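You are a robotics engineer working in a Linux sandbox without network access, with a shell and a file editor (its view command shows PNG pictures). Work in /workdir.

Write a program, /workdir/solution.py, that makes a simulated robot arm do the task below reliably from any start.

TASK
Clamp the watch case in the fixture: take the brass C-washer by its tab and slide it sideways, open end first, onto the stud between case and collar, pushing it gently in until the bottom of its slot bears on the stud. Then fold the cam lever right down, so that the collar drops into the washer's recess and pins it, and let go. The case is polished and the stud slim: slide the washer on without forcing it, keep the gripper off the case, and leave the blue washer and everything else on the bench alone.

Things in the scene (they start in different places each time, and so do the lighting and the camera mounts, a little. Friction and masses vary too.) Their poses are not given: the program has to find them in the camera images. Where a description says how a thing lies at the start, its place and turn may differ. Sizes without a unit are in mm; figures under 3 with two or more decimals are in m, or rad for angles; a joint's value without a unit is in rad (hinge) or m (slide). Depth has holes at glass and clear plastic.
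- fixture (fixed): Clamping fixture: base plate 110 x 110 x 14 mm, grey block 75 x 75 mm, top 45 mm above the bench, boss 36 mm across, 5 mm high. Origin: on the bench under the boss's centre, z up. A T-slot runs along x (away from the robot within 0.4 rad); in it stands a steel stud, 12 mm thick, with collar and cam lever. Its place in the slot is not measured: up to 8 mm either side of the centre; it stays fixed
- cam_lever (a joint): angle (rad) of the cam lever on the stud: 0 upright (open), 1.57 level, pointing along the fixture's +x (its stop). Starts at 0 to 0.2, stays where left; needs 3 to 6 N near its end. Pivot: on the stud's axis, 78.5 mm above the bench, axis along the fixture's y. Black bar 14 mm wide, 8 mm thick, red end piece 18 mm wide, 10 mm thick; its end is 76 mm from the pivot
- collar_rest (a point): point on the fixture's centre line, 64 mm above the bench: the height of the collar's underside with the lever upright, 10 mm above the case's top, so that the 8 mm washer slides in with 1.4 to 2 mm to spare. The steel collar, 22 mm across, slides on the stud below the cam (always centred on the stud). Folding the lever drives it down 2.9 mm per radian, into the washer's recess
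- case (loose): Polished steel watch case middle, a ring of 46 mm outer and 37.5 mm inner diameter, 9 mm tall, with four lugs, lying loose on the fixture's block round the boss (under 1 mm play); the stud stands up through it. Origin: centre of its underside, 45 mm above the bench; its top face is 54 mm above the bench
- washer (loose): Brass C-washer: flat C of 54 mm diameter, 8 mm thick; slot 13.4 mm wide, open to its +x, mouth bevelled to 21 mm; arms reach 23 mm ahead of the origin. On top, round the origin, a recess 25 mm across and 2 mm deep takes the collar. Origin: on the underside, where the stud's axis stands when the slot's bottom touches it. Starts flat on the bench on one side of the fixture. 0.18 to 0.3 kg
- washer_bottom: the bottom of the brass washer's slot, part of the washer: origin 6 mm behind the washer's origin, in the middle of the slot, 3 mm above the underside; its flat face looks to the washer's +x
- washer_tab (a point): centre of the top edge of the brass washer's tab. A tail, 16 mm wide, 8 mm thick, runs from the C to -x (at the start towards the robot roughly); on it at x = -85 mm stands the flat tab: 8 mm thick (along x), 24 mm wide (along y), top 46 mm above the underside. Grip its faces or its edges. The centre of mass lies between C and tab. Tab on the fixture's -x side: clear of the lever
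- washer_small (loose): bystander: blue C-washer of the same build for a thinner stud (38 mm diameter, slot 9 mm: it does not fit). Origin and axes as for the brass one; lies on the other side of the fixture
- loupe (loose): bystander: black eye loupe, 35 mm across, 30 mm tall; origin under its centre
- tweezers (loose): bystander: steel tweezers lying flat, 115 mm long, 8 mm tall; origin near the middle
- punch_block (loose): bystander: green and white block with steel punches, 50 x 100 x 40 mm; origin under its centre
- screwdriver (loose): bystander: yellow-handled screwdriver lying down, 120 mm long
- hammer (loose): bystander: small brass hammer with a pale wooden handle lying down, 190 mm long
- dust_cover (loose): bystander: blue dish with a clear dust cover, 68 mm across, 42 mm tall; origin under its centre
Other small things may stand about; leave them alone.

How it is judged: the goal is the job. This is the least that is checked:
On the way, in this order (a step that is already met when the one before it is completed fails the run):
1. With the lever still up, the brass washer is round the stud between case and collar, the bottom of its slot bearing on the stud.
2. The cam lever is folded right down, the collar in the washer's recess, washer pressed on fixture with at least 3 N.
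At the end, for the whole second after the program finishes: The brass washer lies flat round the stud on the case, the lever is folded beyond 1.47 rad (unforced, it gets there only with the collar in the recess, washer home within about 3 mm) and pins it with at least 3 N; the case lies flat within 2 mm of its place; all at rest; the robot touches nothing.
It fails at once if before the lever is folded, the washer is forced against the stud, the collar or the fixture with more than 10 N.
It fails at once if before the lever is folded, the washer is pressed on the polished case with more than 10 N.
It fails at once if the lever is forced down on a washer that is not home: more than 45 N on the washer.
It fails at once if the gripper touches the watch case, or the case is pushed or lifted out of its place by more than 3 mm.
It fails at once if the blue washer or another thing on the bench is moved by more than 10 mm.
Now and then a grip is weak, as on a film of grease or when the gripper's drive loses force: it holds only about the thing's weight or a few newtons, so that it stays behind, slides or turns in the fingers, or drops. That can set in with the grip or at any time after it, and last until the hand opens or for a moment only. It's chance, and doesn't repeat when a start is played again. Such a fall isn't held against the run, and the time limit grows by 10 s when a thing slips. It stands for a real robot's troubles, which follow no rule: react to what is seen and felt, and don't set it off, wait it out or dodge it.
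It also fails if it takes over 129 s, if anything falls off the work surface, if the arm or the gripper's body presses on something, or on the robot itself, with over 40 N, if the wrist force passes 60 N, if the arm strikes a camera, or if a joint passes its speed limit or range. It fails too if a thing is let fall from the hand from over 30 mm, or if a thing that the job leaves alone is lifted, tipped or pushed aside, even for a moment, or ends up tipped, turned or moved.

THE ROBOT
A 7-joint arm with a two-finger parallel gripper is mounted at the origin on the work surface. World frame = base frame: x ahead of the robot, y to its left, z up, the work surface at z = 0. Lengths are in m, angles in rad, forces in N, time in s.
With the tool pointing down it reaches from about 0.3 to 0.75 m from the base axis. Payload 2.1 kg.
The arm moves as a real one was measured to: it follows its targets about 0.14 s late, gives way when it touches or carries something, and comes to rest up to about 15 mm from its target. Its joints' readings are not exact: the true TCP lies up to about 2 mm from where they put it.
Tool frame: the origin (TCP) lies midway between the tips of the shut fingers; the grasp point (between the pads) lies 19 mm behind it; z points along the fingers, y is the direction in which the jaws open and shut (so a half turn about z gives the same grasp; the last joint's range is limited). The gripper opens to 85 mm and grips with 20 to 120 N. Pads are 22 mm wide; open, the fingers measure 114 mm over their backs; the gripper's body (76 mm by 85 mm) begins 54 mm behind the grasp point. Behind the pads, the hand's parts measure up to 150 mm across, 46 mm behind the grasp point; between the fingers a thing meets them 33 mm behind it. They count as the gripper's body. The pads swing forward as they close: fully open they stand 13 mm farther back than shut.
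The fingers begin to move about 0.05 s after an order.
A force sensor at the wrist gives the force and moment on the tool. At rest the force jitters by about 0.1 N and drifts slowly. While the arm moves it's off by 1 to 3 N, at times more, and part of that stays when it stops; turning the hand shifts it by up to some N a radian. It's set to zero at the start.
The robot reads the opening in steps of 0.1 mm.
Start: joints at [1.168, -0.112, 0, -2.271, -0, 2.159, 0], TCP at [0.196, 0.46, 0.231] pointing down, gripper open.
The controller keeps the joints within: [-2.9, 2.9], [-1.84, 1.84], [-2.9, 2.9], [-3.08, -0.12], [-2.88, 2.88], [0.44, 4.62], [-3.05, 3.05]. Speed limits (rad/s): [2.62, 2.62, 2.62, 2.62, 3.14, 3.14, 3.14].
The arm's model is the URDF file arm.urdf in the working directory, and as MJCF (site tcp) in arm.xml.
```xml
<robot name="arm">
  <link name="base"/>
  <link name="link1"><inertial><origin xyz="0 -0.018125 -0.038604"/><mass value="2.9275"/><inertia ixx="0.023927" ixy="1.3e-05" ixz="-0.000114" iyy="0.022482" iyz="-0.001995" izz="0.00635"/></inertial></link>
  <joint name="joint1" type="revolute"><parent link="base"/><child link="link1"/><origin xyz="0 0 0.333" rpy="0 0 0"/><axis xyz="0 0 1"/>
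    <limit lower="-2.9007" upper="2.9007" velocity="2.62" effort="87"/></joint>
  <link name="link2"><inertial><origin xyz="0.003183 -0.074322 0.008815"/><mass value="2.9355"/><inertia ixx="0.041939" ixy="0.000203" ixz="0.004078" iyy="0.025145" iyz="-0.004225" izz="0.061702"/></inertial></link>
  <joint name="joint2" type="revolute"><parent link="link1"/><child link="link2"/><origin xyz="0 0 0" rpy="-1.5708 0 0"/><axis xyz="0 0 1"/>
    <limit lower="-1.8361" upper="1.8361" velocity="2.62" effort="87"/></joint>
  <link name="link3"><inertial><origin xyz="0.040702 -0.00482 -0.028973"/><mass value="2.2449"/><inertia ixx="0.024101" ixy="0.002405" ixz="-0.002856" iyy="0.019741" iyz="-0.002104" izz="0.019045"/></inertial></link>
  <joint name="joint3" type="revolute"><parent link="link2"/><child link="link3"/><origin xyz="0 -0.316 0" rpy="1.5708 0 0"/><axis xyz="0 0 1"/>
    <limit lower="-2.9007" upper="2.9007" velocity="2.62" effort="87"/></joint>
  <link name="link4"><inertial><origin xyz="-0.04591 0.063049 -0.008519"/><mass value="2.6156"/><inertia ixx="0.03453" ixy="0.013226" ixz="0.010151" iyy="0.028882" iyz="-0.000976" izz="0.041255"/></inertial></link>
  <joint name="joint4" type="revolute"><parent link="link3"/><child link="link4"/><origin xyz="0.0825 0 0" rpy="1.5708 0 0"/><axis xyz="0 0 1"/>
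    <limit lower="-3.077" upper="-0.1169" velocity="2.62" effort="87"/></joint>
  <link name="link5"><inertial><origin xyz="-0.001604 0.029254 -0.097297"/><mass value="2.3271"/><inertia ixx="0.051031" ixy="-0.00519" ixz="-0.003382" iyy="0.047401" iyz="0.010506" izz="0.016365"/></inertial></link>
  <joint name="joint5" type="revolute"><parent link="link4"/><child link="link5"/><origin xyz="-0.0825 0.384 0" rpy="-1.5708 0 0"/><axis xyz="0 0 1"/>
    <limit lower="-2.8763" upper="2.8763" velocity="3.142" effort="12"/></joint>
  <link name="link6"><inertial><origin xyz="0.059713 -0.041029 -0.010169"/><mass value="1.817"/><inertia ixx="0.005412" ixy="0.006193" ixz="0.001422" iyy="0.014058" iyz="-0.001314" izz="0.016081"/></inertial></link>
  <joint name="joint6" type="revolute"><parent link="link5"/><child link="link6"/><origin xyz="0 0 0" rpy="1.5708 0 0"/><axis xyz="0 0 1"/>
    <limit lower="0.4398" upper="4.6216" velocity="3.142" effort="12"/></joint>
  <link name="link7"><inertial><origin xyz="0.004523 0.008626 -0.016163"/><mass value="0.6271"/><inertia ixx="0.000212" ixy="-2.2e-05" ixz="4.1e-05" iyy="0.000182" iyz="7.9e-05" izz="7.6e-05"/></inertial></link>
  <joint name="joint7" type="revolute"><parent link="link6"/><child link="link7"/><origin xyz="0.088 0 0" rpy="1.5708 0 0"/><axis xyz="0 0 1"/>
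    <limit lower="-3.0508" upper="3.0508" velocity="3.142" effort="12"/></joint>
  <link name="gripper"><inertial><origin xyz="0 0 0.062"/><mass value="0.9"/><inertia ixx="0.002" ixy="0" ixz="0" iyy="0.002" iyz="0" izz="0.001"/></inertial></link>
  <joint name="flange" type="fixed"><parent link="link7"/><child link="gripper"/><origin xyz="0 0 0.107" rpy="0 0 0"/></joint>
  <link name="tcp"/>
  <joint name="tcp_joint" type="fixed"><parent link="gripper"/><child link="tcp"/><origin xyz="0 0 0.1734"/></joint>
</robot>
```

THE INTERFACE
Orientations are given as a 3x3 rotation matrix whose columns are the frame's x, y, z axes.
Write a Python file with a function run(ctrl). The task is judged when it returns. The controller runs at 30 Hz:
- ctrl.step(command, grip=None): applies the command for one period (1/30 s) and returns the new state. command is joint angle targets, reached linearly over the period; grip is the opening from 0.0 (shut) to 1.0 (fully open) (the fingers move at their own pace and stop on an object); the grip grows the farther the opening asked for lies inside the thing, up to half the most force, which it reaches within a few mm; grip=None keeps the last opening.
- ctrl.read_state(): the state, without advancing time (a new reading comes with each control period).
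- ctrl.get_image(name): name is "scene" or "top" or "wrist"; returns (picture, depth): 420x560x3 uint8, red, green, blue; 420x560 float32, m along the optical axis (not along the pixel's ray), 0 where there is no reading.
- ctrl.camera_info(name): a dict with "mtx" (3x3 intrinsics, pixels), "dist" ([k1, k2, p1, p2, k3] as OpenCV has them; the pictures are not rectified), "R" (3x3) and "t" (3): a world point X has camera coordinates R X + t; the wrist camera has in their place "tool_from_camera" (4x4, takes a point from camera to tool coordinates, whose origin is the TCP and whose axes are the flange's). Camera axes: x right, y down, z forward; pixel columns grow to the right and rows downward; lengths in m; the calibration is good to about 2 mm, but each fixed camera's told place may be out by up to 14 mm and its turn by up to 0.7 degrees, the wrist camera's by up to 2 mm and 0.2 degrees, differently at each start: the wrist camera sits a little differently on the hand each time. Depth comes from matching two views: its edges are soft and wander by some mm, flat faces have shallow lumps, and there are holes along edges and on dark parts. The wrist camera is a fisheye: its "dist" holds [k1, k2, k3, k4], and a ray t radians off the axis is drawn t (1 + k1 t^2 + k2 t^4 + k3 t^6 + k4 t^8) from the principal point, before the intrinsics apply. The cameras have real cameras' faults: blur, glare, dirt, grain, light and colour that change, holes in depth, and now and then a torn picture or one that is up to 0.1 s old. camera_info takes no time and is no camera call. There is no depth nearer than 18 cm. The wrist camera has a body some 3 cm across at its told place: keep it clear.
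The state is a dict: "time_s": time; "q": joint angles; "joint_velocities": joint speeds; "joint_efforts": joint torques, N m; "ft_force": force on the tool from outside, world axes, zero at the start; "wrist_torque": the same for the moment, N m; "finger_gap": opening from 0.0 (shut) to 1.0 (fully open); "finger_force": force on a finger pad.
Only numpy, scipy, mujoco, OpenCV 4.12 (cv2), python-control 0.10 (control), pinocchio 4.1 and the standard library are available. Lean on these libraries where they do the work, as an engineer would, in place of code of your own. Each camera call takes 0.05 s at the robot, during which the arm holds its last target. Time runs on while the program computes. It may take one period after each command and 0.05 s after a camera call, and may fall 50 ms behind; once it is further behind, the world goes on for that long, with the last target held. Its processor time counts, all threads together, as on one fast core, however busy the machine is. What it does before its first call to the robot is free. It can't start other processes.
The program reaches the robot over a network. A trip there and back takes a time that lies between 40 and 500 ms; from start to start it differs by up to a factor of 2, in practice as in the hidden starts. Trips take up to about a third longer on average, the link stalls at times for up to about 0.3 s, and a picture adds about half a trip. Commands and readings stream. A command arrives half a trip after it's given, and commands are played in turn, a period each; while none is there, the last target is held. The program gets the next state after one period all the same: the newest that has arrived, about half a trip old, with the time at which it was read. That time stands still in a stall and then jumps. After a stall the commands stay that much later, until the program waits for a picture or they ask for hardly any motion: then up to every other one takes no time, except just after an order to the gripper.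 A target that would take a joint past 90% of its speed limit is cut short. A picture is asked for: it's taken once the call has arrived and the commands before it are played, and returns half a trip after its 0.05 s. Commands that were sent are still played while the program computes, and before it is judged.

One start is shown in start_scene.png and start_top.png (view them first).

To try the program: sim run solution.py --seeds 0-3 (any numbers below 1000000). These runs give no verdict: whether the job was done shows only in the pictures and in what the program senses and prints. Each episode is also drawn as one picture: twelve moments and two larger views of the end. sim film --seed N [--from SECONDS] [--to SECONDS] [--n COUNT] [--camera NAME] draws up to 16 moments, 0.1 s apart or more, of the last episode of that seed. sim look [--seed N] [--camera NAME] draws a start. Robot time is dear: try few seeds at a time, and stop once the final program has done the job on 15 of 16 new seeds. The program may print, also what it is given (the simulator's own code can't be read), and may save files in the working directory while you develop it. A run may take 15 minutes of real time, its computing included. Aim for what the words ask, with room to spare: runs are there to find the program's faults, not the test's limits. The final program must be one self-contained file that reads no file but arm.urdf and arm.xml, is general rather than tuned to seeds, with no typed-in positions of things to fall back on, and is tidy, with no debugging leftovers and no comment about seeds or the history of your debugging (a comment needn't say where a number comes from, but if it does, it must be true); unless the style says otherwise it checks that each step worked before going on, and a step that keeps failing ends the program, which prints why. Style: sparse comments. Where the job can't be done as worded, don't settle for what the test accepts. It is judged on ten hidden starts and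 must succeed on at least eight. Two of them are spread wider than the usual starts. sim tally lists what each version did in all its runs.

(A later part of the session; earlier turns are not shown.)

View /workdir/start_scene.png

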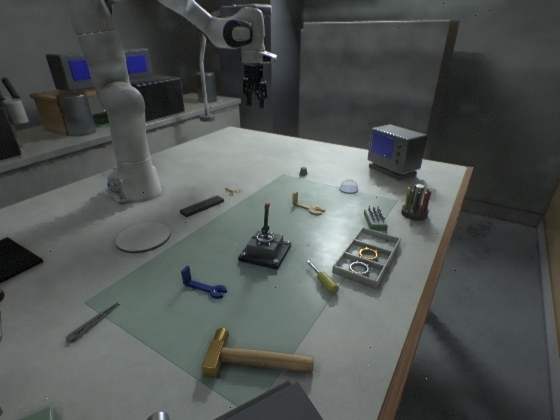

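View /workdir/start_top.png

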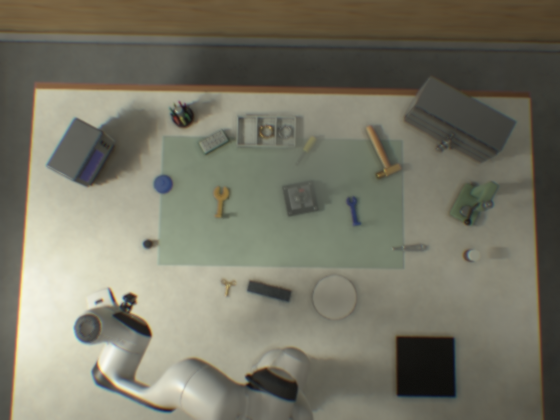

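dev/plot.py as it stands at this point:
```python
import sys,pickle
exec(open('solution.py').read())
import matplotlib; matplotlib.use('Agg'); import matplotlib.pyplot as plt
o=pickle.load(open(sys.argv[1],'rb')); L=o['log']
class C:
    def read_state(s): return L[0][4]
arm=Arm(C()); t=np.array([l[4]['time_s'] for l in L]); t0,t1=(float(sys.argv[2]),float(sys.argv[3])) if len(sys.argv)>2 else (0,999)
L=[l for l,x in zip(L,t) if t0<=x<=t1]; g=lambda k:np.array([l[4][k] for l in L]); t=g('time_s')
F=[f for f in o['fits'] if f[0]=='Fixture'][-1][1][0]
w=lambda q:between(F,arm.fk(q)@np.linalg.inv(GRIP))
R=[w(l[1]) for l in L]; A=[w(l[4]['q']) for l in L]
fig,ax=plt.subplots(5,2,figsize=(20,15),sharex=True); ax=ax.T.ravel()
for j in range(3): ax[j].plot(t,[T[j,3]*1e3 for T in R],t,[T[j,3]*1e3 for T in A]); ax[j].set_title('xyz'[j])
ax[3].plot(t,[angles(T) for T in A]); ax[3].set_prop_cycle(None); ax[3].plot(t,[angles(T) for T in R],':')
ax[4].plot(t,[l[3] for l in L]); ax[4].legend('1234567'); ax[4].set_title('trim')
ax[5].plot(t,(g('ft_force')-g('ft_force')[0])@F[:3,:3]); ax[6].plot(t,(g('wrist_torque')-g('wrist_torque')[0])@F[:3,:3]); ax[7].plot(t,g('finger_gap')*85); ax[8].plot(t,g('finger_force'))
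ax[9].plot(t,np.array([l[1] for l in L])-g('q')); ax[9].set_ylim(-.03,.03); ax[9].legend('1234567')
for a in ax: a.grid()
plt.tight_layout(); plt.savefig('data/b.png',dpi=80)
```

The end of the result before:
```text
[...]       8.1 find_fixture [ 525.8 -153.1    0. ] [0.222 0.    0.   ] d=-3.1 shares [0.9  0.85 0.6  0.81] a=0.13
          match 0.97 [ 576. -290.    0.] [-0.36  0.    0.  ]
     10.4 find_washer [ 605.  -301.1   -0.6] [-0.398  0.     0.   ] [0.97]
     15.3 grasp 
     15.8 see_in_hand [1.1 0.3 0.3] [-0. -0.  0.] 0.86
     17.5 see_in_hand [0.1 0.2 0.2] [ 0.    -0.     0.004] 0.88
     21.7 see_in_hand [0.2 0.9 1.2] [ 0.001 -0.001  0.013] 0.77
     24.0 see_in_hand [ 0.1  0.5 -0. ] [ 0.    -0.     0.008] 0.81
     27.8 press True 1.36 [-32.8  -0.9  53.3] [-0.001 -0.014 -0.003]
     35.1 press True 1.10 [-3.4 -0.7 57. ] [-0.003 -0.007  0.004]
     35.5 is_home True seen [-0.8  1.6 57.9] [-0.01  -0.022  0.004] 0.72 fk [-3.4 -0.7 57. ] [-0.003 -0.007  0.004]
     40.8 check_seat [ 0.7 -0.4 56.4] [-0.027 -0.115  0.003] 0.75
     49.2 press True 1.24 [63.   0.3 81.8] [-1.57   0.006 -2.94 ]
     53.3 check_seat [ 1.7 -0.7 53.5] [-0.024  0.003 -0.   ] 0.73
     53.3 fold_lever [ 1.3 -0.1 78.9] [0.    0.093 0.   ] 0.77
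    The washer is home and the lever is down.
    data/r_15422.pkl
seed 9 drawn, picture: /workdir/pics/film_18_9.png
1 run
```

```bash
cd /workdir; python dev/plot.py data/r_13306.pkl 36 58; cp data/b.png data/c.png; python dev/plot.py data/r_15422.pkl 25 41; sim film --seed 7 --from 38 --to 58 --n 12
```

View /workdir/data/c.png

View /workdir/data/b.png

View /workdir/pics/part_2_7.png

```text
picture: /workdir/pics/part_2_7.png
```

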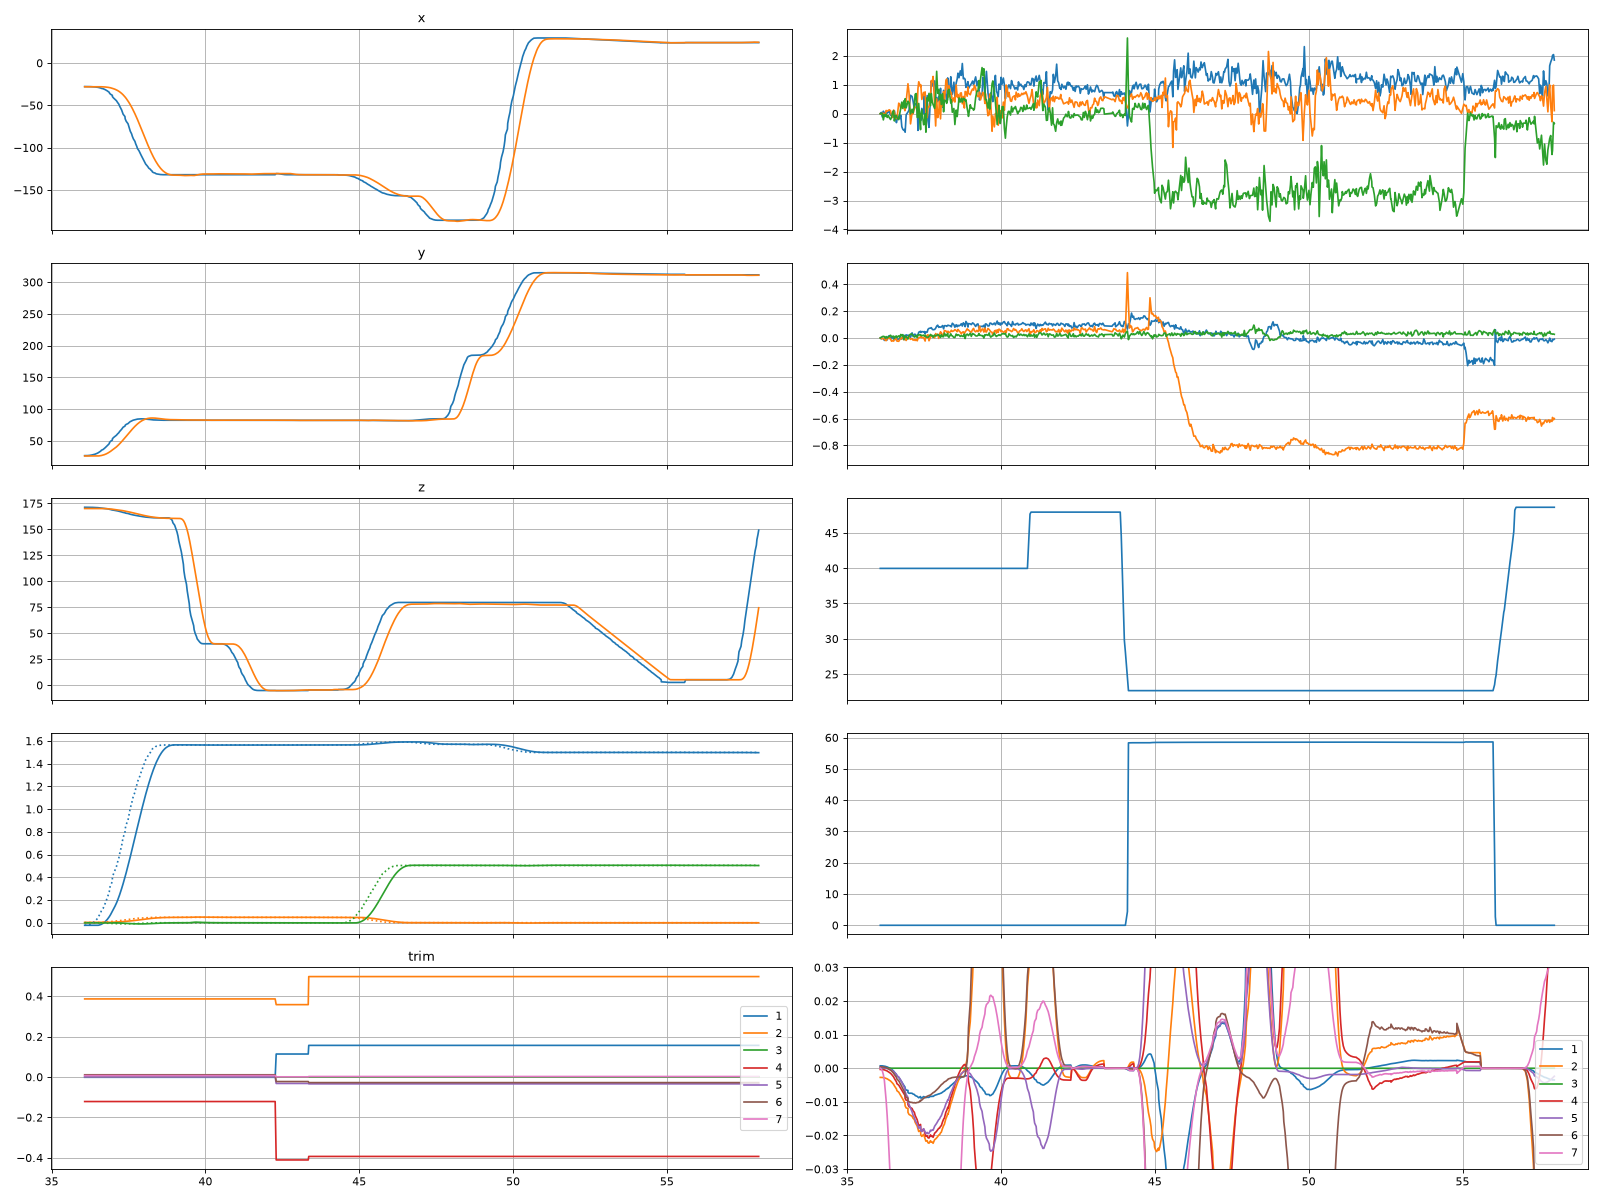

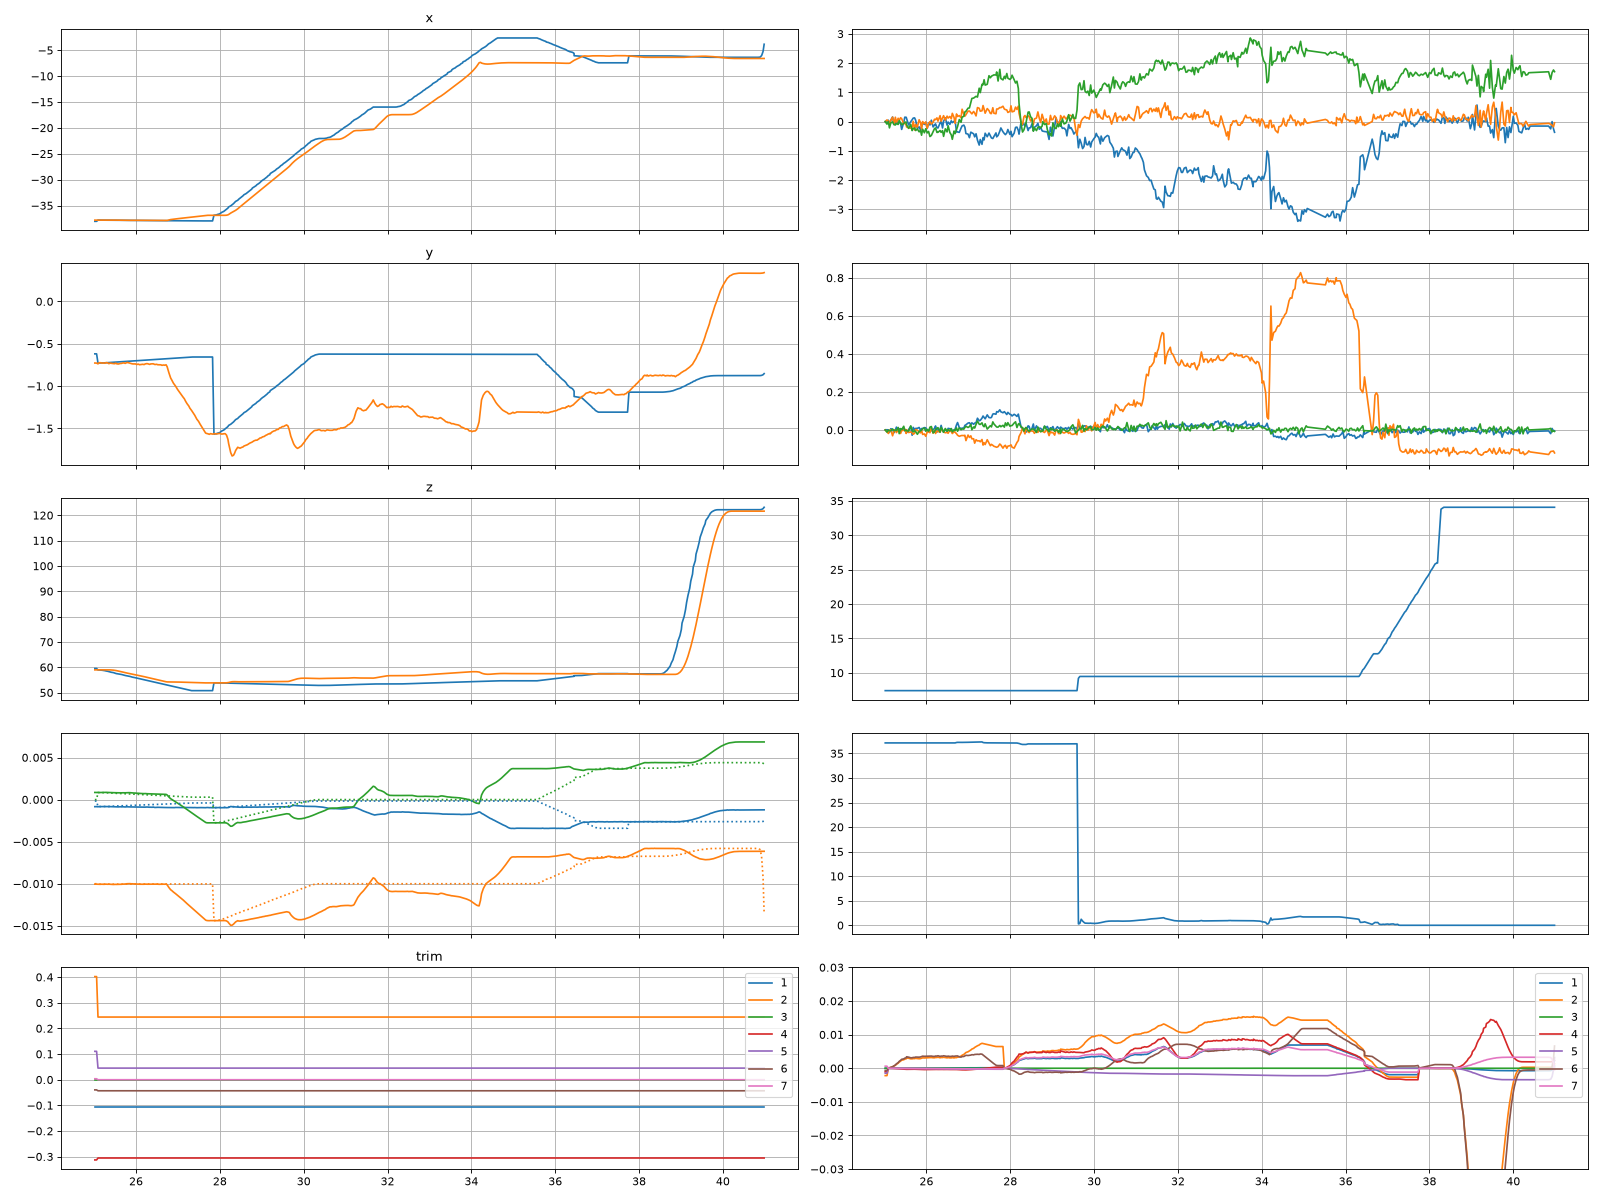

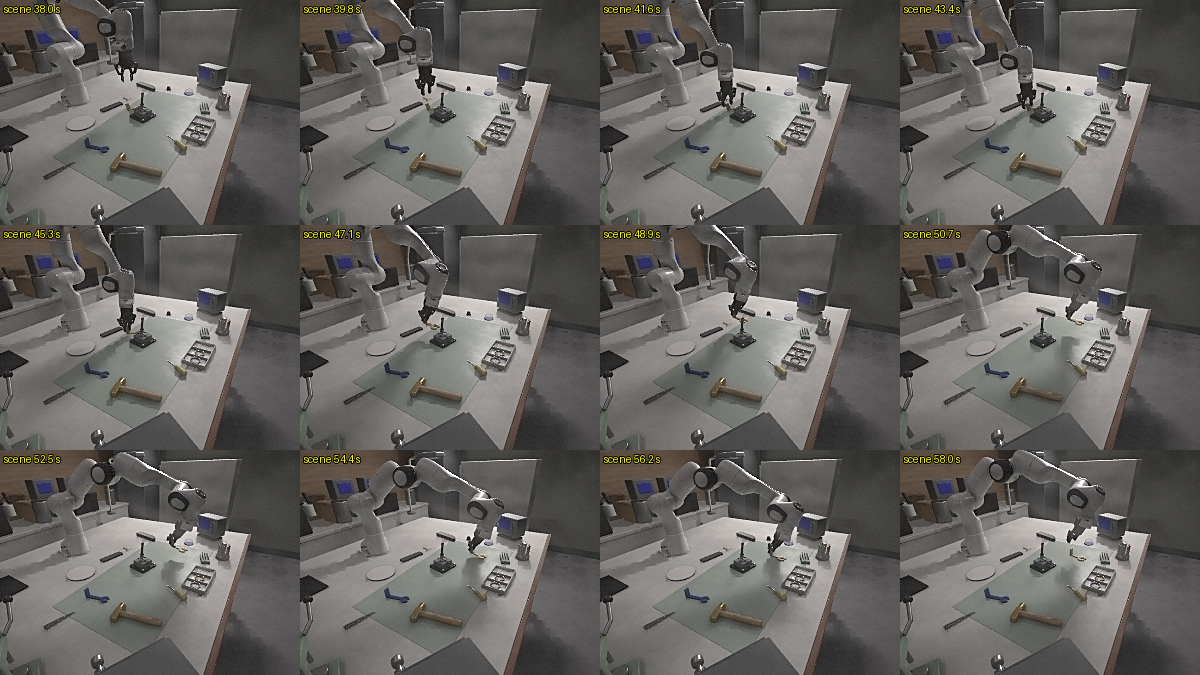

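```bash
cd /workdir; cat > dev/ff.py <<'E'
import pickle,glob,sys,os,numpy as np
import matplotlib; matplotlib.use('Agg'); import matplotlib.pyplot as plt
fig,ax=plt.subplots(2,1,figsize=(16,9))
for n in sorted(glob.glob('data/r_*'),key=os.path.getmtime):
    L=pickle.load(open(n,'rb'))['log']; g=lambda k:np.array([l[4][k] for l in L])
    ax[0].plot(g('time_s'),g('finger_force'),label=n[7:12]); ax[1].plot(g('time_s'),g('finger_gap')*85)
ax[1].set_ylim(5,12); ax[0].legend(); plt.tight_layout(); plt.savefig('data/b.png',dpi=80)
E
python dev/ff.py
```

View /workdir/data/b.png

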